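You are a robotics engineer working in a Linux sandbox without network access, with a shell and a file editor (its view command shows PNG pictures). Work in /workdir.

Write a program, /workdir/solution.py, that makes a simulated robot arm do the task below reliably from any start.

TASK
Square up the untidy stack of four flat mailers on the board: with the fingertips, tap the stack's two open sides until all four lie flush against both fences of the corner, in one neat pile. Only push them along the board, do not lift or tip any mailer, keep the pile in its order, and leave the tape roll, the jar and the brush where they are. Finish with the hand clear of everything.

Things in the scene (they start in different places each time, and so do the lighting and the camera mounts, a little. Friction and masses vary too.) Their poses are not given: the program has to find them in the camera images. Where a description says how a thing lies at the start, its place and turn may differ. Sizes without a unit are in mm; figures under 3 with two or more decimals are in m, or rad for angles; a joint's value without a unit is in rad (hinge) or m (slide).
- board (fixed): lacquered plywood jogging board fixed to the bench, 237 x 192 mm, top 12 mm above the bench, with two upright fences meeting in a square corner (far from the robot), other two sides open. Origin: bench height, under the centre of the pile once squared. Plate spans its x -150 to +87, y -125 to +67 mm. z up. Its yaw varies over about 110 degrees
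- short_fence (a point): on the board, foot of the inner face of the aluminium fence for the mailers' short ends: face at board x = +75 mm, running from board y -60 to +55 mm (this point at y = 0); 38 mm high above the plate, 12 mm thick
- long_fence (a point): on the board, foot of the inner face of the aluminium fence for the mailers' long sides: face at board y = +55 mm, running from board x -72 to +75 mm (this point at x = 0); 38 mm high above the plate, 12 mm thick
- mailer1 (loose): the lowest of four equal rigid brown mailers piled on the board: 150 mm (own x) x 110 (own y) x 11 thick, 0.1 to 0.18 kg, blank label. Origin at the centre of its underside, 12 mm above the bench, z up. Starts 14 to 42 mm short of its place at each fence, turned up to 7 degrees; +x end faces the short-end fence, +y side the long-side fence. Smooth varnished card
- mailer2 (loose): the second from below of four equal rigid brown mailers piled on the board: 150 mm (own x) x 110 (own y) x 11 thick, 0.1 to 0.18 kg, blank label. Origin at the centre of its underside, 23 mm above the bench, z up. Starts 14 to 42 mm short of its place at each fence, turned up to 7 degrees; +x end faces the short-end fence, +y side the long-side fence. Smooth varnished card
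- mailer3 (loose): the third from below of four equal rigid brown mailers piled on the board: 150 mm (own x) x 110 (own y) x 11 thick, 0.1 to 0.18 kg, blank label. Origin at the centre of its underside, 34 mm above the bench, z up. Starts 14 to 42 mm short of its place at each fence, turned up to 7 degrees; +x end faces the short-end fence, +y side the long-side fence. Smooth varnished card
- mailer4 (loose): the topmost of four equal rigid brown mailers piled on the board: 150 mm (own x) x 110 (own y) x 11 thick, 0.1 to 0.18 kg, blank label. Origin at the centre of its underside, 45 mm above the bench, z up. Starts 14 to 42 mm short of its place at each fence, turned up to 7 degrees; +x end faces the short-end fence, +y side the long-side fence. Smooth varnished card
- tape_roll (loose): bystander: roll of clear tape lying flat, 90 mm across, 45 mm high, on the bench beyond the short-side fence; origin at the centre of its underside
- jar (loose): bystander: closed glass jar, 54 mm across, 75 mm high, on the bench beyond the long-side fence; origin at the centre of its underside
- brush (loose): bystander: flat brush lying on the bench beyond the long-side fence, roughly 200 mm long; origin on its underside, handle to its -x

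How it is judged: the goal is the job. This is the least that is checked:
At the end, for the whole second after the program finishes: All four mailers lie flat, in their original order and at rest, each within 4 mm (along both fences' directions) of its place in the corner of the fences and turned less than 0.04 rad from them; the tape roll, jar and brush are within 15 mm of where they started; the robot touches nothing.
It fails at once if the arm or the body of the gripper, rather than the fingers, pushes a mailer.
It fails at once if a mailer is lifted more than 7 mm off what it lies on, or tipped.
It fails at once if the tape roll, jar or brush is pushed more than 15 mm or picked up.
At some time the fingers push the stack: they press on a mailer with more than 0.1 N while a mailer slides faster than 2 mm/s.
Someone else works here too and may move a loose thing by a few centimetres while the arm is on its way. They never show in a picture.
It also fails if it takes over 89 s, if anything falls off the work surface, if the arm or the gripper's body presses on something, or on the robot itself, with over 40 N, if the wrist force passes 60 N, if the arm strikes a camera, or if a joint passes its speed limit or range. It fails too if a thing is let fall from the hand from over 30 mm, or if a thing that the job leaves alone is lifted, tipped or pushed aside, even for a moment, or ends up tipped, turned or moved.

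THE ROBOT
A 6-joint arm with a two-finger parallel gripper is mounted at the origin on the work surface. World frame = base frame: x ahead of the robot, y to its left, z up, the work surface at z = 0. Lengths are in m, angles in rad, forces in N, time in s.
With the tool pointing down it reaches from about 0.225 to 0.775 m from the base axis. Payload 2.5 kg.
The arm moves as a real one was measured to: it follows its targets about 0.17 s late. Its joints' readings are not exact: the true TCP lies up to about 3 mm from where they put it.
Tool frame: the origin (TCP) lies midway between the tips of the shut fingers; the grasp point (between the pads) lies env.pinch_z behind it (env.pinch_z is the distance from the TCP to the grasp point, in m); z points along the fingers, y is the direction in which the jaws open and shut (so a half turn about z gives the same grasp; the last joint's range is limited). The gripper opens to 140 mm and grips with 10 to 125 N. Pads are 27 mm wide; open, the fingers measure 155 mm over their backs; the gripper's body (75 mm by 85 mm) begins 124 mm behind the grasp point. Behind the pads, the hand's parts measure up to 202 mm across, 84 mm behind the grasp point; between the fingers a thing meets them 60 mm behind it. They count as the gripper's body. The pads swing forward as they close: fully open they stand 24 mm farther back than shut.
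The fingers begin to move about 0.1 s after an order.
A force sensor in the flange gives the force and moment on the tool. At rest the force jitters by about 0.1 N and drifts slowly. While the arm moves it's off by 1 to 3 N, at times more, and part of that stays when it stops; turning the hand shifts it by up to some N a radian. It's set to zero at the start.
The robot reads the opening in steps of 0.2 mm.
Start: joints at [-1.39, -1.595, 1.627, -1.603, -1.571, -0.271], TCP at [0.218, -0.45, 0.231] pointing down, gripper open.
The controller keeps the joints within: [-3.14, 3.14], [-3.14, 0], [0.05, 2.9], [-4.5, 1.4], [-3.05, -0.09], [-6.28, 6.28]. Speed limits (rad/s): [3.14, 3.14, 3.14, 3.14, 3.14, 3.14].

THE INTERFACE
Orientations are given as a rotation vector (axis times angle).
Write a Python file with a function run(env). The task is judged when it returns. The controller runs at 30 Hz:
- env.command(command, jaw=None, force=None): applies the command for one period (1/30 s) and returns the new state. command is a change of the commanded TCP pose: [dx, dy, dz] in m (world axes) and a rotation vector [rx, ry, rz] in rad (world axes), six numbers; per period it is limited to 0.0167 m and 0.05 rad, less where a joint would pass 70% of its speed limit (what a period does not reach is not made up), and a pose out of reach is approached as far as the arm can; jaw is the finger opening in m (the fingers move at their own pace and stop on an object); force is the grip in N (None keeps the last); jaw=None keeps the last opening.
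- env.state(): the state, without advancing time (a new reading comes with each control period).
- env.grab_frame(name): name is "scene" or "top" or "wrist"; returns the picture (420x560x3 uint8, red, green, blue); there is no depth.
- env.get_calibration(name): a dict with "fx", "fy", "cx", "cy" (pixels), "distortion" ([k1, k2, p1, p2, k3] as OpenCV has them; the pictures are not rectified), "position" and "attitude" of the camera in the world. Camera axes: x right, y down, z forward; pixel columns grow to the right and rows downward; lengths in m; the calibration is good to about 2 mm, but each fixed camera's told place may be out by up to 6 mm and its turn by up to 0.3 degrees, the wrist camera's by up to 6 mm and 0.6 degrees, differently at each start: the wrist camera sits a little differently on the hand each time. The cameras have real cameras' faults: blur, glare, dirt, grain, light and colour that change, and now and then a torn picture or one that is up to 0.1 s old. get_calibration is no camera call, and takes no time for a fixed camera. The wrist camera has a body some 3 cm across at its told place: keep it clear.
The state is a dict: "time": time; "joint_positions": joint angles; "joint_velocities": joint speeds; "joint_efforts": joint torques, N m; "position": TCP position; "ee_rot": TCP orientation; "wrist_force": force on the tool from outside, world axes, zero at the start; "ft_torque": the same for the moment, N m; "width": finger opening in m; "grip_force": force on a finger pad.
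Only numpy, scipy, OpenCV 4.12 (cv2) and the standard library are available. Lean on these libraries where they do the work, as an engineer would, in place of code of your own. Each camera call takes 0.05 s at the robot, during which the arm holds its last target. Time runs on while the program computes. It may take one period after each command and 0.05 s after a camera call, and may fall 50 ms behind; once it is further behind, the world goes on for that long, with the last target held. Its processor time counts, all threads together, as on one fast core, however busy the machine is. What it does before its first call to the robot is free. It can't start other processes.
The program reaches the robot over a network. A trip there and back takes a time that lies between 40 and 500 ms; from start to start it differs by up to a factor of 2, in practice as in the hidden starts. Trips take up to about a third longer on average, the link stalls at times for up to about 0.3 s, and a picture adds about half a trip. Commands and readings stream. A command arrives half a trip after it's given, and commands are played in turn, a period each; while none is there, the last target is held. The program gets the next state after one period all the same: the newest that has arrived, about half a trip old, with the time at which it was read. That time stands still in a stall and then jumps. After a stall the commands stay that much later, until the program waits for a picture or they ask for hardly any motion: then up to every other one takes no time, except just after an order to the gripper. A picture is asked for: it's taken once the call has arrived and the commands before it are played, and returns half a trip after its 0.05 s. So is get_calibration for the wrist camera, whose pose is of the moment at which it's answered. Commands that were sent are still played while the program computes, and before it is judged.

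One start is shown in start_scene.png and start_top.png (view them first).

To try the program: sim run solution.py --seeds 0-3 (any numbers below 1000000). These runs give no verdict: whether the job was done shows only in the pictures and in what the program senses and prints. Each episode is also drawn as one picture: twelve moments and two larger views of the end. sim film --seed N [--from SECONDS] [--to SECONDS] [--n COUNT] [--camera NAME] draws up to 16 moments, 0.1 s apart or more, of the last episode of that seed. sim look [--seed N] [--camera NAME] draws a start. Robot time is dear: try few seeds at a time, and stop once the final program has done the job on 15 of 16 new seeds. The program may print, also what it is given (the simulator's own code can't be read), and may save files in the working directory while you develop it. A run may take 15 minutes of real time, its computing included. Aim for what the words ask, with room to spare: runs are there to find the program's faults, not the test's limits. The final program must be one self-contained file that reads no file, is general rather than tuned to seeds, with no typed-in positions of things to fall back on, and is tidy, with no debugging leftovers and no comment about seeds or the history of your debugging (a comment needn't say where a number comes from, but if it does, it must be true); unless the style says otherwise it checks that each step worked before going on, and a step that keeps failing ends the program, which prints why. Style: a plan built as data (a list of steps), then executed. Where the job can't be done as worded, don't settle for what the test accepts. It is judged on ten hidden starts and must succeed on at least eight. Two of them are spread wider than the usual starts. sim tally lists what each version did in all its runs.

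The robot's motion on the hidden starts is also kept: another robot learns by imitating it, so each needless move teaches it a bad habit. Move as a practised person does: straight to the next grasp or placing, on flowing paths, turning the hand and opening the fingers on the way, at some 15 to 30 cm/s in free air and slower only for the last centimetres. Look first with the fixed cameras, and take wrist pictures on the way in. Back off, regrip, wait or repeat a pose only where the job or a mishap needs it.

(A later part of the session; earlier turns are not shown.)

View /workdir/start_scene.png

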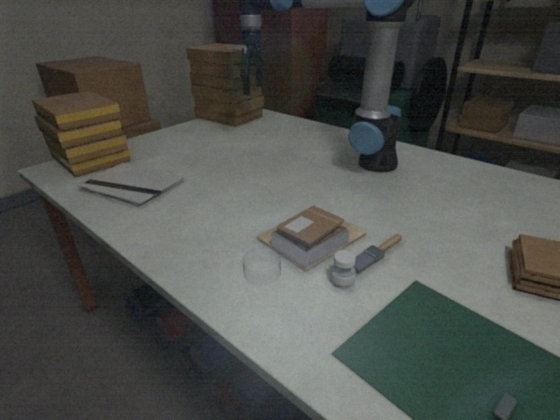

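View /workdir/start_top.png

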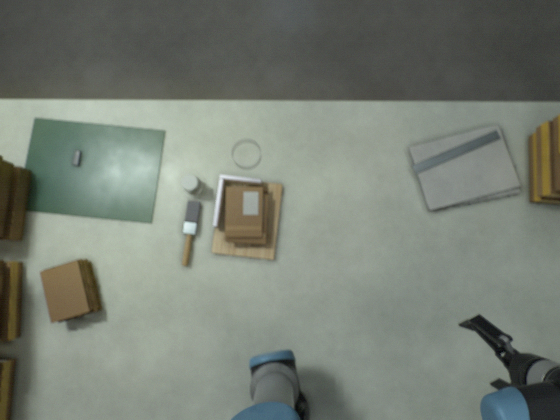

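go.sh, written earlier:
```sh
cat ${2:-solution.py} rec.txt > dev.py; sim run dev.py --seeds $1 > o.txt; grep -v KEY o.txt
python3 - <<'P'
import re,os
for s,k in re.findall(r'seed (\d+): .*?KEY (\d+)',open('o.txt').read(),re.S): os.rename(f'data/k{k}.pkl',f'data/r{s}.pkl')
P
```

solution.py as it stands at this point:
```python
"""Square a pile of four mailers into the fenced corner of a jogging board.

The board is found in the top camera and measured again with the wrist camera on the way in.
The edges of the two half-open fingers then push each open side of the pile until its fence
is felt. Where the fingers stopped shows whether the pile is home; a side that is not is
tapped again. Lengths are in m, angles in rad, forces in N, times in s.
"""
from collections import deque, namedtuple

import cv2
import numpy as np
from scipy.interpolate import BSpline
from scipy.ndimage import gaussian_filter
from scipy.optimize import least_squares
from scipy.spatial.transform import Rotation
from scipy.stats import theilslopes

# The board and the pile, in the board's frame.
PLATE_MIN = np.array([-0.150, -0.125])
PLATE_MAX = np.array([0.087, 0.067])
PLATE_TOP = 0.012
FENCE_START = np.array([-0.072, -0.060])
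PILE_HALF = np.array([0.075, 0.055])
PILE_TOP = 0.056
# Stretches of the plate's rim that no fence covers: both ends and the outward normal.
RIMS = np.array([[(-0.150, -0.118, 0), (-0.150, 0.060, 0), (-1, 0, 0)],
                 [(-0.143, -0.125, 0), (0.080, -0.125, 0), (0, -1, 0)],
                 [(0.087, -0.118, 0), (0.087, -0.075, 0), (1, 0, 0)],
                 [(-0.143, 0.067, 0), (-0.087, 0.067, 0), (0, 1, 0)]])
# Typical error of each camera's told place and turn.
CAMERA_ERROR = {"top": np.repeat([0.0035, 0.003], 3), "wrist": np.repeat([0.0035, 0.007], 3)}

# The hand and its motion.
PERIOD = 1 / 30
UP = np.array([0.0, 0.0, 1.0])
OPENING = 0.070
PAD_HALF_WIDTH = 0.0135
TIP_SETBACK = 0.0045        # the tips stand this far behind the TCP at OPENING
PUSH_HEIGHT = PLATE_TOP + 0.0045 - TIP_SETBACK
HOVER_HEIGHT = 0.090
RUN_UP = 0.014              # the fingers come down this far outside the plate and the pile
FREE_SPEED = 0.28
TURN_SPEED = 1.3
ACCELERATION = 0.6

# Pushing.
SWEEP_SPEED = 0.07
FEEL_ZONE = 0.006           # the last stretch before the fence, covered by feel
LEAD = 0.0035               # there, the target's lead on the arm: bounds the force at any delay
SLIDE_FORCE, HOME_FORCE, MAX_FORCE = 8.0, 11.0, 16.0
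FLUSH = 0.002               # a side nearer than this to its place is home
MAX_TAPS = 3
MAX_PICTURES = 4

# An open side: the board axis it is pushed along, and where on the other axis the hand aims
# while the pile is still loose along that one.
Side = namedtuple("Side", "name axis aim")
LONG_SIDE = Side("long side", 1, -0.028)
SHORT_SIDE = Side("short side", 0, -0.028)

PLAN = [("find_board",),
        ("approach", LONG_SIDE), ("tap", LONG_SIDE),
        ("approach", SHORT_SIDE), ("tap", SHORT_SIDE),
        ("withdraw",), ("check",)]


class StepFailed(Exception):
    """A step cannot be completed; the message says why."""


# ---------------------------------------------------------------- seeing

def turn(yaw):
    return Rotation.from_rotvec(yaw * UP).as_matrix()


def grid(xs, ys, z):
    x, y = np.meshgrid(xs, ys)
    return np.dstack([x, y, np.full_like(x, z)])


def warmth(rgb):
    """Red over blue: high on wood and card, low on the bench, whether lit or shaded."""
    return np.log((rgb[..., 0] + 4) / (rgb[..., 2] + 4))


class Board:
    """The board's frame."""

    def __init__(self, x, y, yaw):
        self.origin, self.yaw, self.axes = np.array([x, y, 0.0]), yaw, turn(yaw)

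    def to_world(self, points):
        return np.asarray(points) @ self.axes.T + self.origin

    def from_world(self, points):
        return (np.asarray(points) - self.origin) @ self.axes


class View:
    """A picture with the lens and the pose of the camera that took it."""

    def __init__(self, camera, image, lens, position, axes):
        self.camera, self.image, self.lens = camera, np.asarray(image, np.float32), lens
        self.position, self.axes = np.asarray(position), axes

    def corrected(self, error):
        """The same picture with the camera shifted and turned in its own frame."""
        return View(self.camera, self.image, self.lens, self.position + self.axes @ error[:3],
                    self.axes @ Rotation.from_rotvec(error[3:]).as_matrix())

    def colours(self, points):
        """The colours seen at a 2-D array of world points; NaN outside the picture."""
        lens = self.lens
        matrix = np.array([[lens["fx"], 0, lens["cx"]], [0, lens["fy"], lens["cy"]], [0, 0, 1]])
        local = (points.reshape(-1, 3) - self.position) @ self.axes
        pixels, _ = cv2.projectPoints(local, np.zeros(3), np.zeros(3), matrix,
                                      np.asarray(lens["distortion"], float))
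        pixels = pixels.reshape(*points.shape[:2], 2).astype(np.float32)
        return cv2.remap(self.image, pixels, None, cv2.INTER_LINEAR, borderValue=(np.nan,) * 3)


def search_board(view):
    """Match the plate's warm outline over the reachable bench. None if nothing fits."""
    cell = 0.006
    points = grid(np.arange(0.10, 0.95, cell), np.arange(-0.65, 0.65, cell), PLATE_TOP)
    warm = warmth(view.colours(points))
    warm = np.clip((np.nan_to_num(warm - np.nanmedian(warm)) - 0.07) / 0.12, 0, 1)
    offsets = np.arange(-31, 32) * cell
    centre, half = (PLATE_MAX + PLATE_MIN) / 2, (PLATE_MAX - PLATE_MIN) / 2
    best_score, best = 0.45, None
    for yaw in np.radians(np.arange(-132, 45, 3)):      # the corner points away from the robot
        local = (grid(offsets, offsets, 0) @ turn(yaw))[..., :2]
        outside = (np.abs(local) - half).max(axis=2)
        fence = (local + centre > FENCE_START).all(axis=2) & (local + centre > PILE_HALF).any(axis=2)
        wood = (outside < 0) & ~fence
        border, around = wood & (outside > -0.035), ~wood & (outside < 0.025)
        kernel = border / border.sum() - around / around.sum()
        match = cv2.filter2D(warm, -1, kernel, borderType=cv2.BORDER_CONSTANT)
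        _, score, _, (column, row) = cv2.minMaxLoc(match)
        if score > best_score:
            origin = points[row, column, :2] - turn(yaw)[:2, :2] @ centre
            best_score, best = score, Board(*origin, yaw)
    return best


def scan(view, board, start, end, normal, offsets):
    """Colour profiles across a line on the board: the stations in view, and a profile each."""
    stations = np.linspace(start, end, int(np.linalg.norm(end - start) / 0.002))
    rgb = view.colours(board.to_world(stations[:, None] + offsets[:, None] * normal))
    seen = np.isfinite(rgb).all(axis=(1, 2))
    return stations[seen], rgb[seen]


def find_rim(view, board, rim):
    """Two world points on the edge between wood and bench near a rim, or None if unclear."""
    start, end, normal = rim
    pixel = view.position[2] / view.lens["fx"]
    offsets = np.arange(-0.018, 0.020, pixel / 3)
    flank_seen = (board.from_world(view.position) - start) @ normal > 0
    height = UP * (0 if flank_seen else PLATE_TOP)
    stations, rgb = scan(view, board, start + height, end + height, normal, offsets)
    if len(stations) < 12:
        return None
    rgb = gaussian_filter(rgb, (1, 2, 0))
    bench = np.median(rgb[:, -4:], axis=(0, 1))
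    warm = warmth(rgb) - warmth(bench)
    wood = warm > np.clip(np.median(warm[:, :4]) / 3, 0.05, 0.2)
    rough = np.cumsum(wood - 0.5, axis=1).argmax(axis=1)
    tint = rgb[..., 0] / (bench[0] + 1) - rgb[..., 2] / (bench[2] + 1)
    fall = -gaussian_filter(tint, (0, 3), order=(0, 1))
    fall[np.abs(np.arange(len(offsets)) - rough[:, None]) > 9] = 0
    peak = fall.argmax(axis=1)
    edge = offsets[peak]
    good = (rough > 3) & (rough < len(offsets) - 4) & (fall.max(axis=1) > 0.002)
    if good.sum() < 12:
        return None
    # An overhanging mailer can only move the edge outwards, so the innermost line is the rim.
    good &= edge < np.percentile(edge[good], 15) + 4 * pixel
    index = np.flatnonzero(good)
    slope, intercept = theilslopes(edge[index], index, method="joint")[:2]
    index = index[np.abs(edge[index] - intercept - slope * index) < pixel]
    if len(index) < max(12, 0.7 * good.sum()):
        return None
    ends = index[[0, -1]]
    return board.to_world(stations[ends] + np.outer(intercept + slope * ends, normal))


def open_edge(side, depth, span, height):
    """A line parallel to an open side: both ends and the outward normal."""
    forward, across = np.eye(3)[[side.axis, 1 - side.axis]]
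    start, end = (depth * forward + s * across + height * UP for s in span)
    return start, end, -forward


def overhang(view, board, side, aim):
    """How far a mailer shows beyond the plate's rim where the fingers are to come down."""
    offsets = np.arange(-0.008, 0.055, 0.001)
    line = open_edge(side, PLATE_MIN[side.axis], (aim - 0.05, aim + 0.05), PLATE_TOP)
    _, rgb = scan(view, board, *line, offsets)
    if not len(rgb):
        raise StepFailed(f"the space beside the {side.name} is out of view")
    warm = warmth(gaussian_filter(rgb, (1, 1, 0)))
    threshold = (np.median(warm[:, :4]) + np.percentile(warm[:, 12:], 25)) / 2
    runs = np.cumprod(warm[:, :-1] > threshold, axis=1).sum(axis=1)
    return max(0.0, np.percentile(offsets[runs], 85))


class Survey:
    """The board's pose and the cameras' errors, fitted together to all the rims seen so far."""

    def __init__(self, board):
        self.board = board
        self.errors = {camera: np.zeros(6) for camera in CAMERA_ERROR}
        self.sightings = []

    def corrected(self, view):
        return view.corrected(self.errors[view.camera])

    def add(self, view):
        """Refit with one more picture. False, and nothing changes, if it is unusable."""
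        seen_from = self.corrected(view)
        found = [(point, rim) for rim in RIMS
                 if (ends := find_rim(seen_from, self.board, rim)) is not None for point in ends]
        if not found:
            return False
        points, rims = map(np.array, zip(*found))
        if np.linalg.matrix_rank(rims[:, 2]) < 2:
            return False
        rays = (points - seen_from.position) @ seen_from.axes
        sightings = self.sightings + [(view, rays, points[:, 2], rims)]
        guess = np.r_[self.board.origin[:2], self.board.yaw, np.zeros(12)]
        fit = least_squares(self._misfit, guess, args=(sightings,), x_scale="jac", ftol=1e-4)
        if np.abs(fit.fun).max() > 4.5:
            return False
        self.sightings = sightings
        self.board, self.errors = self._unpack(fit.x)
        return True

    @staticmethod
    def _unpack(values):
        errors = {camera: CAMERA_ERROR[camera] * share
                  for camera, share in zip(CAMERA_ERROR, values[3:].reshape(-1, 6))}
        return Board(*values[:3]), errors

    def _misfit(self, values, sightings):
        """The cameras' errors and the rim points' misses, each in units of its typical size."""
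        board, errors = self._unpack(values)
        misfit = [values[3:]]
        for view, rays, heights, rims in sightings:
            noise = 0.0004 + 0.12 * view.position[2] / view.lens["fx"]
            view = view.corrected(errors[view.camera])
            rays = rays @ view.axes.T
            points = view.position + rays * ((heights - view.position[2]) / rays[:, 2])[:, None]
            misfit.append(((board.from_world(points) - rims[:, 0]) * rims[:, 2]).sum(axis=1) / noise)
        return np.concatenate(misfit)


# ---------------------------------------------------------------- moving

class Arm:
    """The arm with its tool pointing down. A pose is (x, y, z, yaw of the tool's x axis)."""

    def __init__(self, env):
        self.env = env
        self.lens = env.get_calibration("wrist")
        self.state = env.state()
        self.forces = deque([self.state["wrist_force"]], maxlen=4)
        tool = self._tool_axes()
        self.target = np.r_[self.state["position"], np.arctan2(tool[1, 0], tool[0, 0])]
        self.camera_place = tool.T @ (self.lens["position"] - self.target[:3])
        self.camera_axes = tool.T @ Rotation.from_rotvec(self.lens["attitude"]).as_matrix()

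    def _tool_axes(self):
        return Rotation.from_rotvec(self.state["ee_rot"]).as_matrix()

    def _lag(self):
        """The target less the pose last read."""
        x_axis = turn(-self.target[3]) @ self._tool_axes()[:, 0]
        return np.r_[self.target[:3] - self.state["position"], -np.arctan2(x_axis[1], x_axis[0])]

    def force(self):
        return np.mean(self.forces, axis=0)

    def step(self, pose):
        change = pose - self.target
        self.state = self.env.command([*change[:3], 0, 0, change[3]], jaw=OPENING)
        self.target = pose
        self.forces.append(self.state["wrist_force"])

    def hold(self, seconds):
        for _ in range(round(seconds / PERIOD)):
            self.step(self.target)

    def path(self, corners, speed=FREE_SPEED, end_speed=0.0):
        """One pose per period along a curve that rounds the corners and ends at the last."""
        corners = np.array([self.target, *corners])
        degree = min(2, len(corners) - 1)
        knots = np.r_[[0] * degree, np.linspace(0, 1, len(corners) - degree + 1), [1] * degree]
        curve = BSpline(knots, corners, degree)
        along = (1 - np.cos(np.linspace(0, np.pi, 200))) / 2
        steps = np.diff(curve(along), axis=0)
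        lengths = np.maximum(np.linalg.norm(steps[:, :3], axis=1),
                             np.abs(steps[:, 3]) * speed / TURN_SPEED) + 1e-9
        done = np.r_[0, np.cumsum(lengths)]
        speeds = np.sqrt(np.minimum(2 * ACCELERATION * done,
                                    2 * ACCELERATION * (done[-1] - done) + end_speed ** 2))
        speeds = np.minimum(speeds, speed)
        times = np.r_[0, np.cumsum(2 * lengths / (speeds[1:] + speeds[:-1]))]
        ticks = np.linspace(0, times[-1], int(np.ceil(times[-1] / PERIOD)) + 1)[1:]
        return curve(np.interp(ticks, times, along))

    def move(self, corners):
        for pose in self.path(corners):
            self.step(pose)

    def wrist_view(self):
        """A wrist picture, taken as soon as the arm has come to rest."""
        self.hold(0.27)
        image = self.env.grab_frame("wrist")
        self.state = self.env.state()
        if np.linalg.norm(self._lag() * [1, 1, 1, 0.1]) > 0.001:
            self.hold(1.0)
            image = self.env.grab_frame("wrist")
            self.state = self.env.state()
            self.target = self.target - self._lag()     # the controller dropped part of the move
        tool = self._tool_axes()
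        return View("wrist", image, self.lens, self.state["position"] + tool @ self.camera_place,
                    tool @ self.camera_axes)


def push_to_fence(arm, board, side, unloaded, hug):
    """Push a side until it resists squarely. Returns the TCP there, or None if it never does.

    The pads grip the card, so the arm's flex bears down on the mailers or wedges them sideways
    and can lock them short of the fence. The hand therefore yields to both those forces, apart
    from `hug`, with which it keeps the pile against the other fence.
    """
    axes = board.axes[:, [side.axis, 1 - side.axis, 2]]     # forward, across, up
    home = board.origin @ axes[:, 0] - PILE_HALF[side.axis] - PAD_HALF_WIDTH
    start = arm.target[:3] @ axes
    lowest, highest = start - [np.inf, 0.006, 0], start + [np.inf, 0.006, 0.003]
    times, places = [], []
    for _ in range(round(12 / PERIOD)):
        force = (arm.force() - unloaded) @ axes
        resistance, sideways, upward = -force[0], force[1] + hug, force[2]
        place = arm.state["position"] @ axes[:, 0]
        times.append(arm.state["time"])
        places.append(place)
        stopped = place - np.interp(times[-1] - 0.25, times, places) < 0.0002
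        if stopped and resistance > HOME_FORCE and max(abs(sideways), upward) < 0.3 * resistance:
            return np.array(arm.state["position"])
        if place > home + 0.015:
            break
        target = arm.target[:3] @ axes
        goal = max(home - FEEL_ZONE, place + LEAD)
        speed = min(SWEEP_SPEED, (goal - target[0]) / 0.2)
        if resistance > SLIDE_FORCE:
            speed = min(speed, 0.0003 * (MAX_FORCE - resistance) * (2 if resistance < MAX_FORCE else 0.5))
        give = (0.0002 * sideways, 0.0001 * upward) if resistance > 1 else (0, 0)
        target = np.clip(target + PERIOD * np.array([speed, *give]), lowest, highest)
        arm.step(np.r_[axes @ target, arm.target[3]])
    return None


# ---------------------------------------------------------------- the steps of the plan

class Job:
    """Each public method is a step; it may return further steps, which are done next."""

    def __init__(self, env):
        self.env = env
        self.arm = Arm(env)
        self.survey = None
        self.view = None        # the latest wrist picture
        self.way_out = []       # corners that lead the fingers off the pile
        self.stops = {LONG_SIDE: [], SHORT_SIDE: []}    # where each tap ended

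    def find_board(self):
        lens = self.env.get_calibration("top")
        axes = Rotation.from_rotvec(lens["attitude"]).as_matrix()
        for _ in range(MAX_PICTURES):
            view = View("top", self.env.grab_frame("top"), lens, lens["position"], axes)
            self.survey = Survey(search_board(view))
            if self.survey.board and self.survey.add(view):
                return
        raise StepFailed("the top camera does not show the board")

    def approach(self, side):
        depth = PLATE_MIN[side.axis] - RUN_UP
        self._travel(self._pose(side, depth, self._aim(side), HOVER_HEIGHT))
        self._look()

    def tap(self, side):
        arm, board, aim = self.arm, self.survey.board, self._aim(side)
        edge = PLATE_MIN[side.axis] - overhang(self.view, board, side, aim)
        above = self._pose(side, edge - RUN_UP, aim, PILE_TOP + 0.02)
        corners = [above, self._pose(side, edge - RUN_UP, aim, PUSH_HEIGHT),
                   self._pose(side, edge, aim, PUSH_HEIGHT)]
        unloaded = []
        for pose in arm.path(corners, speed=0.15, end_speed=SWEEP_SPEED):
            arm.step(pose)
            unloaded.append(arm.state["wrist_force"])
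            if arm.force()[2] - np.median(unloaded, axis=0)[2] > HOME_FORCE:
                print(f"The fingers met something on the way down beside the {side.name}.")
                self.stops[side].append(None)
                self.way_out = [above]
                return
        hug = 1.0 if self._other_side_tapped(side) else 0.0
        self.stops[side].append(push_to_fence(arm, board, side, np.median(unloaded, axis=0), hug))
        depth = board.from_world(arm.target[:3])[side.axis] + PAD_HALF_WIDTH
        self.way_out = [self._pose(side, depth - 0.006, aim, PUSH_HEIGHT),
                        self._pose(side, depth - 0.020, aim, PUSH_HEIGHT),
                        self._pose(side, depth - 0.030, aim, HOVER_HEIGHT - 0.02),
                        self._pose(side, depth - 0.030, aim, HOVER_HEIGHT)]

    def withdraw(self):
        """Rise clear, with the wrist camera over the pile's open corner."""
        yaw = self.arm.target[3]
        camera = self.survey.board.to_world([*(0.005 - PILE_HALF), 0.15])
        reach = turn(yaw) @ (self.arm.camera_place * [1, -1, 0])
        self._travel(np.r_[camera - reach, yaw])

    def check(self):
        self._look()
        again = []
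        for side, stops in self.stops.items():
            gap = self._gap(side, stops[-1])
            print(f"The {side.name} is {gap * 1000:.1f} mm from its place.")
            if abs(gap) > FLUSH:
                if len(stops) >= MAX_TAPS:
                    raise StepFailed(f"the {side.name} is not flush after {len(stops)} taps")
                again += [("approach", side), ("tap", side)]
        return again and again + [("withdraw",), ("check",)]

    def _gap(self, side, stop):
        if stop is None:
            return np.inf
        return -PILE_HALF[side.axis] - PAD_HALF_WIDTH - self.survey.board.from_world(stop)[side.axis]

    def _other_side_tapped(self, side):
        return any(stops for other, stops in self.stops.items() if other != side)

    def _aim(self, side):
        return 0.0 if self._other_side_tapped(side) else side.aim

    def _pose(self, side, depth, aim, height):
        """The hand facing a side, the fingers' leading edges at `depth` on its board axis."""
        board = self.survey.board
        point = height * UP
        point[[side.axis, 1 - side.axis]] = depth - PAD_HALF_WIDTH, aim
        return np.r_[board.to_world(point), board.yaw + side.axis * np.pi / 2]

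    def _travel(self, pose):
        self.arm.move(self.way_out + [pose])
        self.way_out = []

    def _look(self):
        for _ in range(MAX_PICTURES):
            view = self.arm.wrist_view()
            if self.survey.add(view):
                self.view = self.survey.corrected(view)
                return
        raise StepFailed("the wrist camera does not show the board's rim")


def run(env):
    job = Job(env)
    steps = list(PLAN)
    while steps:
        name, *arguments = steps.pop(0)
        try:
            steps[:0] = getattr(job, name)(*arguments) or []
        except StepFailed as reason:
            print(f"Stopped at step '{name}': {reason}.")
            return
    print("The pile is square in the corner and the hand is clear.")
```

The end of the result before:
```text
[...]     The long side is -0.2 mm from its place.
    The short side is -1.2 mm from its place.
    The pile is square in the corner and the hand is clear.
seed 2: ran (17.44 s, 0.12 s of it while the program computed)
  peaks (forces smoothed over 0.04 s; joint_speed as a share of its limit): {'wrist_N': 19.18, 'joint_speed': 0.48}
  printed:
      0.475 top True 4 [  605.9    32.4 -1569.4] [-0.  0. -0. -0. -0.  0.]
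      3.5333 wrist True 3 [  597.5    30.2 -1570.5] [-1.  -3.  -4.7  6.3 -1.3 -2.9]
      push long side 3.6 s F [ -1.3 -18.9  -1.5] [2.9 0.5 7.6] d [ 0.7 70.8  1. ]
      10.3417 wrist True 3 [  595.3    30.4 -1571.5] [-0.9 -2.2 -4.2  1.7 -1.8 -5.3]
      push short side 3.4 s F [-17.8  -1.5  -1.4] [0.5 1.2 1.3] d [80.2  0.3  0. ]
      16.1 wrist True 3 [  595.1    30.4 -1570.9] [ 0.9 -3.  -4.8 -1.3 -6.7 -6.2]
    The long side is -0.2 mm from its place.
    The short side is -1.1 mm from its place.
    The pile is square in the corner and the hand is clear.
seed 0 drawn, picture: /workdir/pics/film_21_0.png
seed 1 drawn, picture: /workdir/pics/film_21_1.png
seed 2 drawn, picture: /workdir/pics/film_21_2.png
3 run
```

```bash
cd /workdir; cat > show.py <<'E'
from solution import *
import pickle,sys
I=[]
for s in sys.argv[1:]:
    D=pickle.load(open(f'data/r{s}.pkl','rb')); b=Board(*D['board'])
    v=View(*D['views'][-1]).corrected(D['err']['wrist'])
    P=grid(np.arange(480)/3000-.11,.085-np.arange(510)/3000,.056)
    im=np.nan_to_num(v.colours(b.to_world(P)));im=(im*255/im.max()).astype(np.uint8)[...,::-1].copy()
    for x in range(105,480,40): cv2.line(im,(x,420),(x+8,420),(0,255,0))
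    for y in range(90,420,40): cv2.line(im,(105,y),(105,y+8),(0,255,0))
    cv2.putText(im,s,(5,25),0,.8,(0,0,255),2); I.append(im)
while len(I)%4: I.append(I[0]*0)
cv2.imwrite('m.png',np.vstack([np.hstack(I[k:k+4]) for k in range(0,len(I),4)]))
E
cat > plog.py <<'E'
from solution import *
import pickle,sys
np.set_printoptions(precision=1,suppress=True)
for s in sys.argv[1:]:
    D=pickle.load(open(f'data/r{s}.pkl','rb')); b=Board(*D['board'])
    for ax,i,j,u,t0,o in D['push']:
        t=t0[:3].copy(); print('seed',s,'axis',ax); h=np.zeros(3); h[ax]=PILE_HALF[ax]+PAD_HALF_WIDTH
        for k in range(i,j+18):
            c,st=D['log'][k]; t+=c[:3]
            if k%4==0 and k>i+20: print(' *'[k>=j],st['time'],(b.from_world(t)+h)*1e3,(b.from_world(st['position'])+h)*1e3,(st['wrist_force']-u)@b.axes)
E
python3 show.py 0 1 2; python3 plog.py 0 1
```

View /workdir/m.png

```text
seed 0 axis 1
  4.5833 [-29.3 -12.4  12. ] [-29.1 -30.5  12. ] [ 0.5 -2.4  1.2]
  4.7167 [-29.2  -7.8  12. ] [-29.2 -21.2  12. ] [-0.  -3.3  2.1]
  4.8333 [-29.2  -5.6  12. ] [-29.2 -14.3  12. ] [-0.2 -2.7  1.2]
  4.9833 [-29.2  -4.6  12.1] [-29.2  -8.8  12. ] [ 0.3 -6.7  4.6]
  5.1167 [-29.2  -4.   12.1] [-28.9  -7.   11.9] [  2.1 -17.1  12.6]
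  5.25 [-29.2  -4.   12.3] [-29.1  -6.1  11.9] [  1.7 -16.4  10.5]
  5.3833 [-29.1  -4.   12.4] [-29.1  -5.9  11.9] [  0.8 -20.5  13.9]
  5.5083 [-29.1  -4.1  12.6] [-29.1  -5.8  11.9] [  0.9 -20.1  12. ]
  5.6417 [-29.1  -4.1  12.8] [-29.2  -5.5  12. ] [  0.1 -13.9   5.2]
  5.7583 [-29.1  -4.   12.8] [-29.2  -5.5  12. ] [  0.2 -12.    2.5]
* 5.9167 [-29.2  -6.8  12.5] [-29.2  -5.4  12. ] [-0.3 -8.3 -1.2]
* 6.0333 [-29.3 -19.6  13.1] [-29.2  -5.4  12.1] [-0.3 -6.7 -1.9]
* 6.175 [-29.3 -27.8  34.9] [-29.1  -8.4  12.4] [-0.   0.5  0.4]
* 6.3167 [-29.3 -33.   68.2] [-29.3 -19.4  17.6] [ 0.6 -1.  -1.1]
seed 0 axis 0
  9.85 [-18.    0.2  12. ] [-39.4   0.2  12. ] [-0.8  0.3  0.2]
  9.9833 [-11.9   0.2  12. ] [-30.4   0.2  12. ] [-3.9 -2.5 -0.3]
  10.1167 [-9.   0.1 12. ] [-21.7  -0.1  11.9] [-3.6 -1.6 -0.1]
  10.25 [-7.6  0.1 12. ] [-14.7  -0.1  11.9] [-3.2 -3.2  0.3]
  10.3833 [-6.9  0.  12. ] [-10.9  -0.3  11.8] [-4.3 -3.9  0.7]
  10.5 [-6.5 -0.  12. ] [-9.1 -0.3 11.8] [-4.5 -3.3  0.9]
  10.6417 [-5.7 -0.1 12. ] [-8.  -0.4 11.8] [-4.9 -3.6  0.8]
  10.7833 [-4.9 -0.2 12. ] [-7.2 -0.6 11.8] [-4.9 -3.9  1. ]
  10.9167 [-4.1 -0.2 12.1] [-6.4 -0.6 11.8] [-5.5 -3.5  0.8]
  11.05 [-3.3 -0.3 12.1] [-5.7 -0.7 11.8] [-6.6 -3.2  0.5]
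  11.175 [-2.6 -0.4 12.1] [-5.3 -0.7 11.8] [-8.4 -3.  -0.2]
  11.3167 [-2.1 -0.4 12.1] [-4.8 -0.7 11.8] [-9.7 -1.3 -1.4]
  11.45 [-1.6 -0.4 12.1] [-4.3 -0.6 11.9] [-11.    0.4  -2.3]
  11.575 [-1.2 -0.4 12. ] [-3.9 -0.5 11.9] [-11.5   1.3  -2.4]
  11.6917 [-0.9 -0.3 12. ] [-3.5 -0.5 11.9] [-11.7   1.2  -1.9]
  11.8417 [-0.5 -0.3 12. ] [-3.  -0.4 11.9] [-11.3   1.5  -2.1]
  11.9833 [-0.1 -0.2 12. ] [-2.6 -0.4 11.9] [-11.2   2.   -1.9]
  12.1167 [ 0.2 -0.1 12. ] [-2.3 -0.4 11.8] [-12.    1.5  -1.7]
  12.25 [ 0.5 -0.1 12. ] [-2.  -0.3 11.9] [-13.2   0.9  -1.2]
  12.3833 [ 0.8 -0.  12. ] [-1.9 -0.3 11.9] [-15.    0.1  -0.6]
* 12.5167 [ 0.5  0.  12. ] [-1.8 -0.3 11.8] [-15.7  -0.1  -0.6]
* 12.65 [-7.4  0.1 12. ] [-1.8 -0.3 11.9] [-16.3  -0.4   0.2]
* 12.7833 [-19.8   0.2  22.5] [-2.5 -0.1 11.8] [-4.7  1.6 -2.4]
* 12.9083 [-25.8   0.2  50.9] [-8.5  0.  12.7] [ 0.3  0.2 -1.9]
* 13.05 [-30.5  -2.7  86.5] [-18.7  -0.   26. ] [ 0.1  0.4 -1.5]
seed 0 axis 1
  17.7083 [ -0.1 -19.6  12. ] [ -0.1 -41.9  12.1] [ 0.1 -1.3 -0.5]
  17.8333 [ -0.1 -12.6  12. ] [ -0.1 -33.1  12.1] [-0.4 -0.2 -0.3]
  17.9833 [-0.1 -9.1 12. ] [ -0.1 -22.7  12.1] [-0.3 -1.  -0.2]
  18.1167 [-0.1 -7.5 12. ] [ -0.1 -15.1  12. ] [-0.2  0.2 -0.6]
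  18.25 [-0.1 -6.7 12. ] [ -0.1 -10.6  12. ] [ 0.7 -0.7 -0.6]
  18.375 [-0.1 -6.2 12. ] [-0.1 -8.4 12. ] [ 0.1 -0.1  0.1]
  18.5167 [-0.1 -5.4 12. ] [-0.1 -7.1 12. ] [ 0.3 -0.1 -0.2]
  18.6333 [-0.1 -4.3 12. ] [-0.1 -6.5 12. ] [ 0.2 -0.4 -0.6]
  18.7833 [-0.1 -3.5 12. ] [-0.2 -6.1 11.9] [-0.3 -4.4  2.4]
  18.9 [-0.1 -2.9 12. ] [-0.3 -5.4 11.9] [-0.7 -4.6  2.3]
  19.0583 [-0.1 -2.1 12.1] [-0.4 -4.4 11.9] [-0.8 -6.2  3.6]
  19.1583 [-0.1 -1.4 12.1] [-0.3 -4.  11.9] [-0.9 -8.9  5.6]
  19.3083 [-0.1 -0.8 12.2] [-0.4 -3.3 11.9] [-1.1 -7.9  4. ]
  19.4417 [-0.1 -0.1 12.2] [-0.4 -2.5 11.9] [-1.4 -7.1  3. ]
  19.5833 [-0.1  0.6 12.3] [-0.4 -1.7 11.9] [-1.7 -4.2  0.8]
  19.7167 [-0.1  1.4 12.3] [-0.3 -1.  11.9] [-1.5 -5.3  1.5]
  19.85 [-0.1  2.1 12.3] [-0.3 -0.5 11.9] [-1.1 -7.   2. ]
  19.9833 [-0.1  2.8 12.3] [-0.3  0.4 12. ] [-1.  -7.2  2.4]
  20.0917 [-0.1  3.4 12.4] [-0.3  0.6 12. ] [ -1.1 -10.    4.6]
  20.2333 [-0.1  3.8 12.4] [-0.3  1.  11.9] [ -1.  -14.8   8.1]
  20.3833 [-0.1  3.9 12.5] [-0.3  1.2 11.9] [ -1.1 -21.2  13.3]
  20.5 [-0.1  3.8 12.7] [-0.4  1.6 11.9] [ -1.  -21.5  12.7]
  20.65 [-0.1  3.7 12.9] [-0.4  1.6 11.9] [ -0.9 -22.4  11.6]
  20.7833 [-0.1  3.6 13. ] [-0.4  1.6 12. ] [ -0.5 -20.4   8. ]
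  20.9083 [-0.1  3.5 13.1] [-0.3  1.6 12. ] [ -0.4 -17.7   4.3]
* 21.0417 [-0.1  0.6 12.7] [-0.3  1.6 12.1] [  0.  -15.4   1.2]
* 21.175 [ -0.1 -12.   12.9] [-0.3  1.5 12.1] [  0.  -11.   -1.5]
* 21.3167 [ -0.1 -20.2  34.2] [-0.1 -1.4 12.5] [-0.5  0.4 -0.8]
* 21.425 [ -0.1 -25.5  67. ] [-0.2 -9.9 15.3] [-0.8  0.3 -2.1]
seed 1 axis 1
  5.0333 [-30. -11.  12.] [-30.  -31.1  12. ] [-0.1 -2.5  0.4]
  5.175 [-30.1  -6.9  12. ] [-30.  -21.2  12.1] [-0.  -2.5  0.1]
  5.275 [-30.  -5.  12.] [-30.  -15.2  12.1] [ 0.7 -3.7 -0.5]
  5.4417 [-30.  -4.  12.] [-30.   -8.8  12. ] [ 0.6 -4.7 -0.5]
  5.575 [-30.   -3.6  12. ] [-30.   -6.3  12.1] [ 0.7 -4.7 -0.6]
  5.6833 [-30.   -2.9  12. ] [-30.   -5.1  12.1] [ 0.2 -4.6 -0.7]
  5.8167 [-30.  -2.  12.] [-30.   -4.4  12.1] [ 0.2 -4.9 -0.7]
  5.975 [-30.   -1.2  12. ] [-30.   -3.6  12.1] [-0.3 -4.7 -0.5]
  6.1 [-30.   -0.5  12. ] [-30.   -2.8  12.1] [-0.  -4.8 -0.2]
  6.2333 [-30.    0.3  12. ] [-29.9  -2.1  12.1] [ 0.2 -5.5 -1. ]
  6.3667 [-30.   1.  12.] [-29.9  -1.6  12.1] [ 0.8 -6.8 -2. ]
  6.5083 [-30.    1.6  12. ] [-29.8  -0.9  12.1] [ 2.3 -7.1 -2.2]
  6.6417 [-29.9   2.3  12. ] [-29.8  -0.3  12.1] [ 2.  -8.4 -2.2]
  6.775 [-29.9   2.8  12. ] [-29.8   0.   12.1] [  1.6 -11.4  -2.2]
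  6.875 [-29.8   3.2  12. ] [-29.8   0.1  12.1] [  1.3 -14.2  -2.4]
  7.0333 [-29.8   3.3  12. ] [-29.8   0.2  12.2] [  1.1 -18.2  -2.6]
* 7.175 [-30.   -1.9  12. ] [-29.8   0.2  12.2] [  0.3 -20.4  -2.5]
* 7.3083 [-30.  -15.2  17.1] [-29.7  -0.1  12.2] [  0.6 -13.   -1.7]
* 7.4333 [-30.  -21.9  42.3] [-30.   -3.5  12.2] [ 0.3  0.6 -0.4]
* 7.5667 [-30.  -26.6  77.4] [-30.3 -13.5  20.1] [-0.6 -0.7 -1.8]
seed 1 axis 0
  11.0167 [-24.6   0.1  12. ] [-45.1   0.1  12.1] [-0.9  0.1 -0.4]
  11.15 [-15.6   0.2  12. ] [-35.8   0.1  12. ] [-1.6 -0.1  0. ]
  11.2833 [-10.6   0.2  12. ] [-26.6   0.1  12. ] [-2.6 -0.2  0.7]
  11.4167 [-8.2  0.2 12. ] [-18.   0.  12.] [-2.1 -0.5 -0. ]
  11.5417 [-7.   0.2 12. ] [-12.6   0.   12. ] [-3.2 -1.   1. ]
  11.6833 [-6.4  0.2 12. ] [-9.1  0.  12. ] [-3.4 -1.7  1.1]
  11.7917 [-5.7  0.2 12. ] [-7.8  0.  12. ] [-3.1 -1.2  1.3]
  11.9167 [-4.7  0.2 12.1] [-6.9  0.1 12. ] [-3.5 -1.3  1.4]
  12.0833 [-3.9  0.2 12.1] [-6.3  0.  12. ] [-8.2 -1.8  5. ]
  12.2167 [-3.2  0.2 12.2] [-5.6 -0.  11.9] [-8.2 -1.4  5.2]
  12.325 [-2.6  0.2 12.2] [-4.9 -0.  12. ] [-7.5 -1.6  4. ]
  12.4833 [-2.   0.2 12.3] [-4.1  0.  12. ] [-5.8 -1.5  1. ]
  12.6167 [-1.2  0.2 12.3] [-3.6 -0.  12. ] [-10.9  -1.3   6.3]
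  12.75 [-0.7  0.2 12.4] [-2.8  0.  12. ] [-6.6 -1.5  0.9]
  12.875 [-0.1  0.1 12.4] [-2.4 -0.  12. ] [-6.8 -1.2  0.9]
  13.0083 [ 0.7  0.1 12.5] [-1.7 -0.  12. ] [-9.2 -1.6  2.8]
  13.1417 [ 1.3  0.1 12.5] [-1.   0.  12.1] [-4.6 -1.2 -1.6]
  13.275 [ 2.   0.1 12.5] [-0.6  0.  12.1] [-9.6 -1.3  2.5]
  13.4 [ 2.7  0.1 12.5] [ 0.3 -0.  12.1] [-8.5 -1.4  1.9]
  13.55 [ 3.4  0.1 12.5] [ 1.  -0.  12.1] [-9.3 -1.2  2.7]
  13.6833 [ 3.9  0.1 12.6] [ 1.1 -0.  12.1] [-17.3  -1.5   9.6]
  13.8167 [ 3.9  0.1 12.7] [ 1.2 -0.  12.1] [-24.8  -1.7  15.8]
  13.9333 [ 3.7  0.1 12.9] [ 1.3 -0.  12.1] [-28.8  -1.6  18.5]
  14.0833 [ 3.4  0.1 13.1] [ 1.3 -0.  12.2] [-27.6  -1.6  15.6]
  14.2083 [ 3.2  0.  13.4] [ 1.2 -0.  12.2] [-24.   -1.8  10.3]
  14.3417 [ 3.1  0.  13.5] [ 1.2 -0.1 12.2] [-19.   -1.7   3.5]
* 14.4833 [-2.1  0.1 12.5] [ 1.1 -0.1 12.3] [-14.4  -1.6  -2.7]
* 14.6083 [-15.5   0.1  17.3] [ 0.9 -0.1 12.4] [-6.7 -1.2 -4.4]
* 14.75 [-22.3   0.1  42.8] [-3.7  0.  12.7] [ 0.7 -0.2 -1.7]
* 14.8833 [-26.9   0.1  78.3] [-14.1   0.1  20.6] [-0.1 -0.2 -0.8]
```

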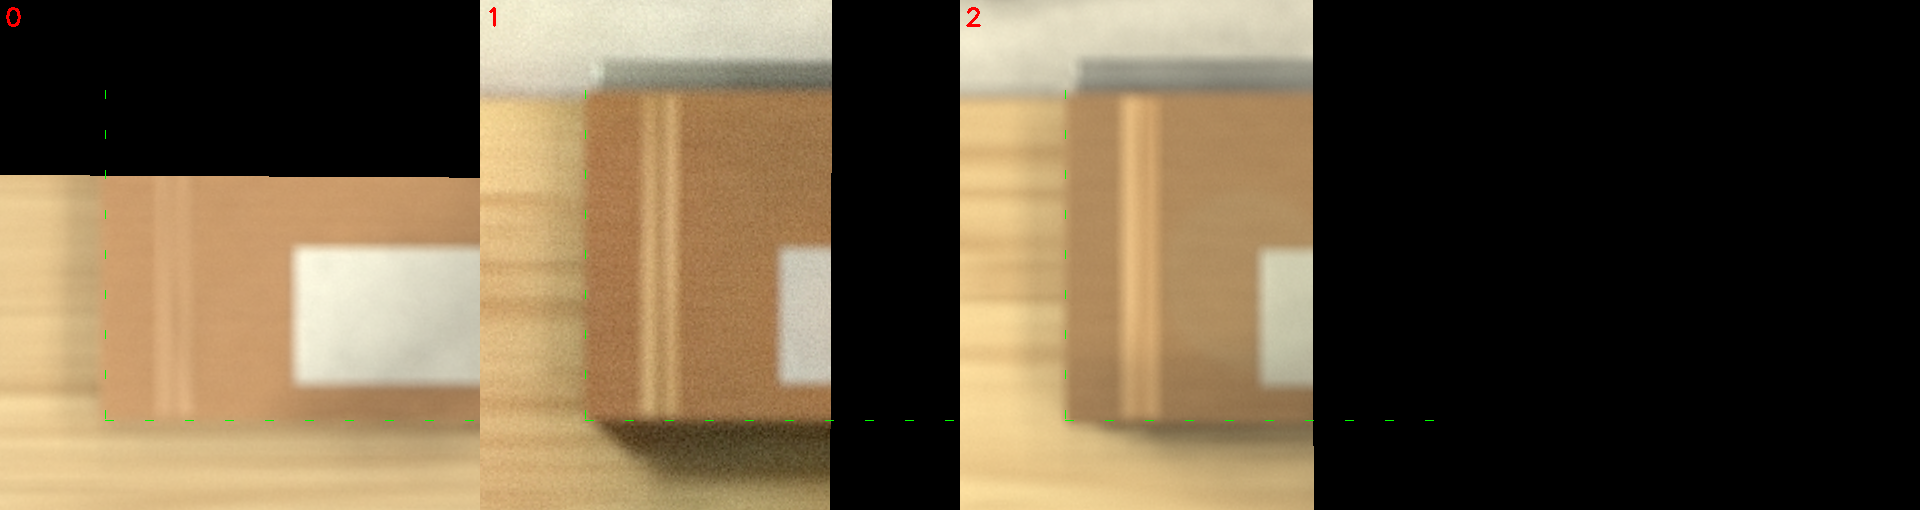

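```bash
cd /workdir; python3 - <<'E'
s=open('solution.py').read()
a=s.index("    start = arm.target[:3] @ axes\n"); b=s.index("# ---------------------------------------------------------------- the steps")
s=s[:a]+'''    start = arm.target[:3] @ axes
    lowest, highest = start - [np.inf, 0.006, 0], start + [np.inf, 0.006, 0.003]
    outwards = max(0.0, start[0] / np.hypot(*start[:2]))    # pushing away from the base, it sags
    times, places = [], []
    for _ in range(round(PUSH_TIMEOUT / PERIOD)):
        force = (arm.force() - unloaded) @ axes
        resistance, sideways, upward = -force[0], force[1] + hug, force[2]
        square = resistance - max(upward, abs(sideways)) / 2
        place = arm.state["position"] @ axes[:, 0]
        times.append(arm.state["time"])
        places.append(place)
        stopped = place - np.interp(times[-1] - 0.25, times, places) < 0.00025
        if stopped and square > HOME_FORCE and max(upward, abs(sideways)) < 0.3 * resistance:
            return np.array(arm.state["position"])
        if place > home + 0.015:
            break
        target = arm.target[:3] @ axes
        goal = max(home - FEEL_ZONE, place + LEAD)
        speed = min(SWEEP_SPEED, (goal - target[0]) / 0.17)
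        if resistance > SLIDE_FORCE:
            speed = min(speed, max(-0.001, 0.0005 * (MAX_FORCE - np.linalg.norm(force))))
        velocity = np.array([speed, 0, 0])
        if target[0] > home - 0.025:
            velocity[2] = SAG_SLOPE * outwards * speed
        if resistance > 1:
            velocity += YIELD * [0, sideways, upward]
        target = np.clip(target + velocity * PERIOD, lowest, highest)
        arm.step(np.r_[axes @ target, arm.target[3]])
    return None


'''+s[b:]
s=s.replace("SLIDE_FORCE, HOME_FORCE, MAX_FORCE = 8.0, 11.0, 16.0\n","""SLIDE_FORCE, HOME_FORCE, MAX_FORCE = 8.0, 13.0, 22.0
YIELD = np.array([0, 0.0002, 0.00012])      # m/s per N: forward, across, up
SAG_SLOPE = 0.03            # the target climbs this much near the fence, to offset the arm's sag
FLEX = 0.0008               # the hand's flex at the fence that the joint readings do not show
PUSH_TIMEOUT = 10
""")
s=s.replace("        return -PILE_HALF[side.axis] - PAD_HALF_WIDTH - self.survey.board.from_world(stop)[side.axis]","        fingers = self.survey.board.from_world(stop)[side.axis] + PAD_HALF_WIDTH - FLEX\n        return -PILE_HALF[side.axis] - fingers")
open('solution.py','w').write(s)
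E
bash go.sh 0,3,4,5,6,7,9,11; python3 show.py 0 3 4 5 6 7 9 11
```

View /workdir/m.png

```text
seed 0: ran (17.43 s, 0.12 s of it while the program computed)
  peaks (forces smoothed over 0.04 s; joint_speed as a share of its limit): {'wrist_N': 30.35, 'joint_speed': 0.48}
  printed:
      0.3583 top True 4 [  621.3  -105.9 -1720.5] [-0. -0.  0.  0. -0.  0.]
      3.05 wrist True 3 [  614.5  -106.3 -1718.2] [-0.8 -2.9 -2.   6.  -0.3  5.9]
      push long side 4.2 s F [ -1.1 -28.3  -2.9] [ 2.5  0.7 14.5] d [ 0.  72.   1.9]
      10.4833 wrist True 3 [  612.2  -106.7 -1719. ] [ 0.1 -1.7 -1.3  3.1 -0.9  4.5]
      push short side 3.3 s F [-17.5  -1.6  -2.3] [0.4 1.  1.3] d [80.5  0.1  0.1]
      16.0917 wrist True 3 [  612.   -106.6 -1719.7] [ 0.5 -1.7 -1.3  2.5 -2.5  4.8]
    The long side is -0.8 mm from its place.
    The short side is -0.5 mm from its place.
    The pile is square in the corner and the hand is clear.
seed 3: ran (18.19 s, 0.11 s of it while the program computed)
  peaks (forces smoothed over 0.04 s; joint_speed as a share of its limit): {'wrist_N': 28.49, 'joint_speed': 0.49}
  printed:
      0.425 top True 4 [ 625.6  -24.9 -629.8] [ 0. -0. -0.  0. -0. -0.]
      3.0667 wrist True 3 [ 622.5  -21.1 -627.2] [ 2.2  0.7 -1.1  2.3  2.3  7.1]
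      push long side 3.5 s F [ -1.2 -19.2  -2.1] [2.5 0.7 4.2] d [ 0.6 74.2  0.2]
      9.7917 wrist True 3 [ 619.   -20.2 -627.6] [ 1.3  1.7 -0.3  1.4 -4.2  4.2]
      push short side 4.6 s F [-25.9  -4.7  -3.1] [ 0.5  1.  13. ] d [80.7 -0.4  1.9]
      16.8333 wrist True 3 [ 619.1  -20.2 -628.3] [ 0.1  2.2  0.3  3.5 -1.   5. ]
    The long side is -0.4 mm from its place.
    The short side is -1.5 mm from its place.
    The pile is square in the corner and the hand is clear.
seed 4: ran (18.57 s, 0.12 s of it while the program computed)
  peaks (forces smoothed over 0.04 s; joint_speed as a share of its limit): {'wrist_N': 31.19, 'joint_speed': 0.47}
  printed:
      0.4417 top True 4 [  656.9    -2.5 -1595.6] [ 0.  0.  0.  0. -0. -0.]
      3.5167 wrist True 3 [  657.3    -2.2 -1592.7] [ 0.   2.  -7.6  1.   0.5  7.3]
      push long side 4.1 s F [ -1.7 -28.   -1.7] [ 1.1  0.4 14.1] d [-0.5 73.1  1.8]
      10.8833 wrist True 3 [  655.4    -2.5 -1593.3] [ 1.1  3.3 -6.8 -0.6 -1.6  6. ]
      push short side 3.9 s F [-15.4  -1.2  -1.1] [0.7 1.2 1.1] d [80.5  0.2  0.1]
      17.2 wrist True 3 [  655.3    -2.4 -1594.8] [ 2.   3.5 -6.9 -0.1 -4.9  7. ]
    The long side is -0.9 mm from its place.
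    The short side is -0.6 mm from its place.
    The pile is square in the corner and the hand is clear.
seed 5: ran (17.07 s, 0.09 s of it while the program computed)
  peaks (forces smoothed over 0.04 s; joint_speed as a share of its limit): {'wrist_N': 33.34, 'joint_speed': 0.5}
  printed:
      0.4917 top True 4 [  563.7     2.7 -1202.6] [ 0.  0. -0.  0. -0. -0.]
      3.2 wrist True 3 [  565.7     2.5 -1201.6] [-0.5  1.9 -4.5 -0.8 -0.6  2.3]
      push long side 3.3 s F [ -2.9 -29.6  -3.3] [ 1.  1. 15.] d [-0.5 70.2  1.8]
      9.7167 wrist True 3 [  560.8     2.6 -1202.3] [-2.4  5.  -4.  -5.2 -0.1  0.4]
      push short side 3.7 s F [-22.6  -3.7  -1.6] [0.1 1.6 8.8] d [80.9  0.1  0.7]
      15.725 wrist True 3 [  560.8     2.6 -1201.7] [-0.9  4.8 -4.6 -6.5 -4.3 -0.1]
    The long side is -0.4 mm from its place.
    The short side is -1.2 mm from its place.
    The pile is square in the corner and the hand is clear.
seed 6: ran (32.01 s, 0.08 s of it while the program computed)
  peaks (forces smoothed over 0.04 s; joint_speed as a share of its limit): {'wrist_N': 31.48, 'joint_speed': 0.52}
  printed:
      0.3667 top True 4 [  537.1    48.9 -1023.7] [-0. -0. -0. -0. -0.  0.]
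      3.1667 wrist True 3 [  536.6    51.  -1022. ] [1.  0.2 0.2 0.8 1.3 4.7]
      push long side 1.8 s F [ -2.9 -25.3  -2.8] [ 2.5  0.6 14.3] d [-0.  66.1  0.8]
      8.175 wrist True 3 [  533.8    52.  -1023. ] [ 0.1  1.1  0.8 -1.9 -2.1  0.9]
      push short side 3.1 s F [-20.3  -4.2  -1.9] [ 0.8  1.2 10.6] d [75.8 -0.1  0.9]
      13.5833 wrist True 3 [  533.7    52.2 -1026.2] [-0.1  2.3  1.3  2.3 -3.5  3.5]
    The long side is 6.8 mm from its place.
    The short side is 3.5 mm from its place.
      15.8667 wrist True 3 [  534.1    51.2 -1027.7] [-0.6  1.   1.   1.2 -2.9  7.6]
      push long side 4.5 s F [ -3.3 -28.5  -3.2] [ 2.6  0.3 14.7] d [ 0.7 77.2  1.5]
      23.6083 wrist True 3 [  534.1    51.2 -1028.8] [-0.2  0.8  1.   0.7 -3.9  7.5]
      push short side 3.7 s F [-18.4  -3.2  -1.7] [0.5 1.2 8.8] d [81.6 -0.1  0.7]
      29.6917 wrist False 0 [  534.1    51.2 -1028.8] [-0.2  0.8  1.   0.7 -3.9  7.5]
      30.1667 wrist False 0 [  534.1    51.2 -1028.8] [-0.2  0.8  1.   0.7 -3.9  7.5]
      30.6583 wrist True 3 [  534.2    51.1 -1027.9] [-1.   0.9  1.2  1.1 -0.9  6.5]
    The long side is -1.1 mm from its place.
    The short side is -1.6 mm from its place.
    The pile is square in the corner and the hand is clear.
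seed 7: ran (18.57 s, 0.11 s of it while the program computed)
  peaks (forces smoothed over 0.04 s; joint_speed as a share of its limit): {'wrist_N': 33.58, 'joint_speed': 0.49}
  printed:
      0.425 top True 4 [  476.9   190.8 -1311.3] [ 0. -0. -0. -0. -0. -0.]
      3.7583 wrist True 3 [  476.    191.9 -1309.9] [ 0.6  0.4 -3.1  4.4  0.4  3.6]
      push long side 4.1 s F [ -1.9 -29.6  -2.3] [ 1.   0.3 16.7] d [-0.4 73.9  2.2]
      11.1 wrist True 3 [  474.8   189.7 -1310.7] [ 3.6  1.4 -1.8  2.6 -2.9  2.2]
      push short side 3.8 s F [-15.7  -1.6  -1.1] [0.5 0.8 1. ] d [80.6  0.1  0.1]
      17.2083 wrist True 3 [  474.7   189.8 -1312.9] [ 4.2  2.  -1.7  4.4 -5.9  4. ]
    The long side is -1.2 mm from its place.
    The short side is -0.7 mm from its place.
    The pile is square in the corner and the hand is clear.
seed 9: ran (16.52 s, 0.11 s of it while the program computed)
  peaks (forces smoothed over 0.04 s; joint_speed as a share of its limit): {'wrist_N': 41.08, 'joint_speed': 0.45}
  printed:
      0.3667 top True 4 [ 588.7  -27.4 -254.4] [ 0. -0.  0.  0.  0.  0.]
      3.2 wrist True 3 [ 585.3  -28.8 -251.6] [ 1.4 -1.1 -0.4 -1.8  0.6  7.4]
      push long side 2.7 s F [ -1.7 -17.4  -1.6] [2.  0.9 1.1] d [-0.2 73.1 -0. ]
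      9.0833 wrist True 3 [ 579.4  -29.6 -251.4] [-2.8  0.7 -0.1 -2.8 -3.   5.9]
      push short side 3.8 s F [-32.9  -3.7  -2.2] [ 0.4  0.9 25.9] d [79.8 -0.2  2.2]
      15.1583 wrist True 3 [ 579.4  -29.6 -252.1] [-2.9  0.9  0.1 -2.3 -3.1  6.3]
    The long side is 0.7 mm from its place.
    The short side is -0.7 mm from its place.
    The pile is square in the corner and the hand is clear.
seed 11: ran (19.0 s, 0.12 s of it while the program computed)
  peaks (forces smoothed over 0.04 s; joint_speed as a share of its limit): {'wrist_N': 31.62, 'joint_speed': 0.48}
  printed:
      0.35 top True 4 [  490.4    97.1 -1689.9] [ 0. -0. -0.  0.  0. -0.]
      3.65 wrist True 3 [  489.5    94.5 -1691.2] [-1.2  1.  -5.6  1.3 -0.9 -3.5]
      push long side 5.0 s F [ -1.7 -27.8  -3.1] [ 3.8  0.6 15.7] d [ 1.  78.6  2.1]
      11.85 wrist True 3 [  493.5    95.3 -1691.6] [-1.6 -1.7 -5.8  4.7 -2.9 -5.5]
      push short side 3.4 s F [-16.6  -1.4  -2.1] [0.3 1.  0.5] d [79.7  0.2  0. ]
      17.65 wrist True 3 [  493.4    95.4 -1692. ] [-0.6 -1.8 -6.1  4.1 -6.4 -4.7]
    The long side is -0.4 mm from its place.
    The short side is 0.3 mm from its place.
    The pile is square in the corner and the hand is clear.
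seed 0 drawn, picture: /workdir/pics/film_29_0.png
seed 3 drawn, picture: /workdir/pics/film_29_3.png
seed 4 drawn, picture: /workdir/pics/film_29_4.png
seed 5 drawn, picture: /workdir/pics/film_29_5.png
seed 6 drawn, picture: /workdir/pics/film_29_6.png
seed 7 drawn, picture: /workdir/pics/film_29_7.png
seed 9 drawn, picture: /workdir/pics/film_29_9.png
seed 11 drawn, picture: /workdir/pics/film_29_11.png
8 run
```

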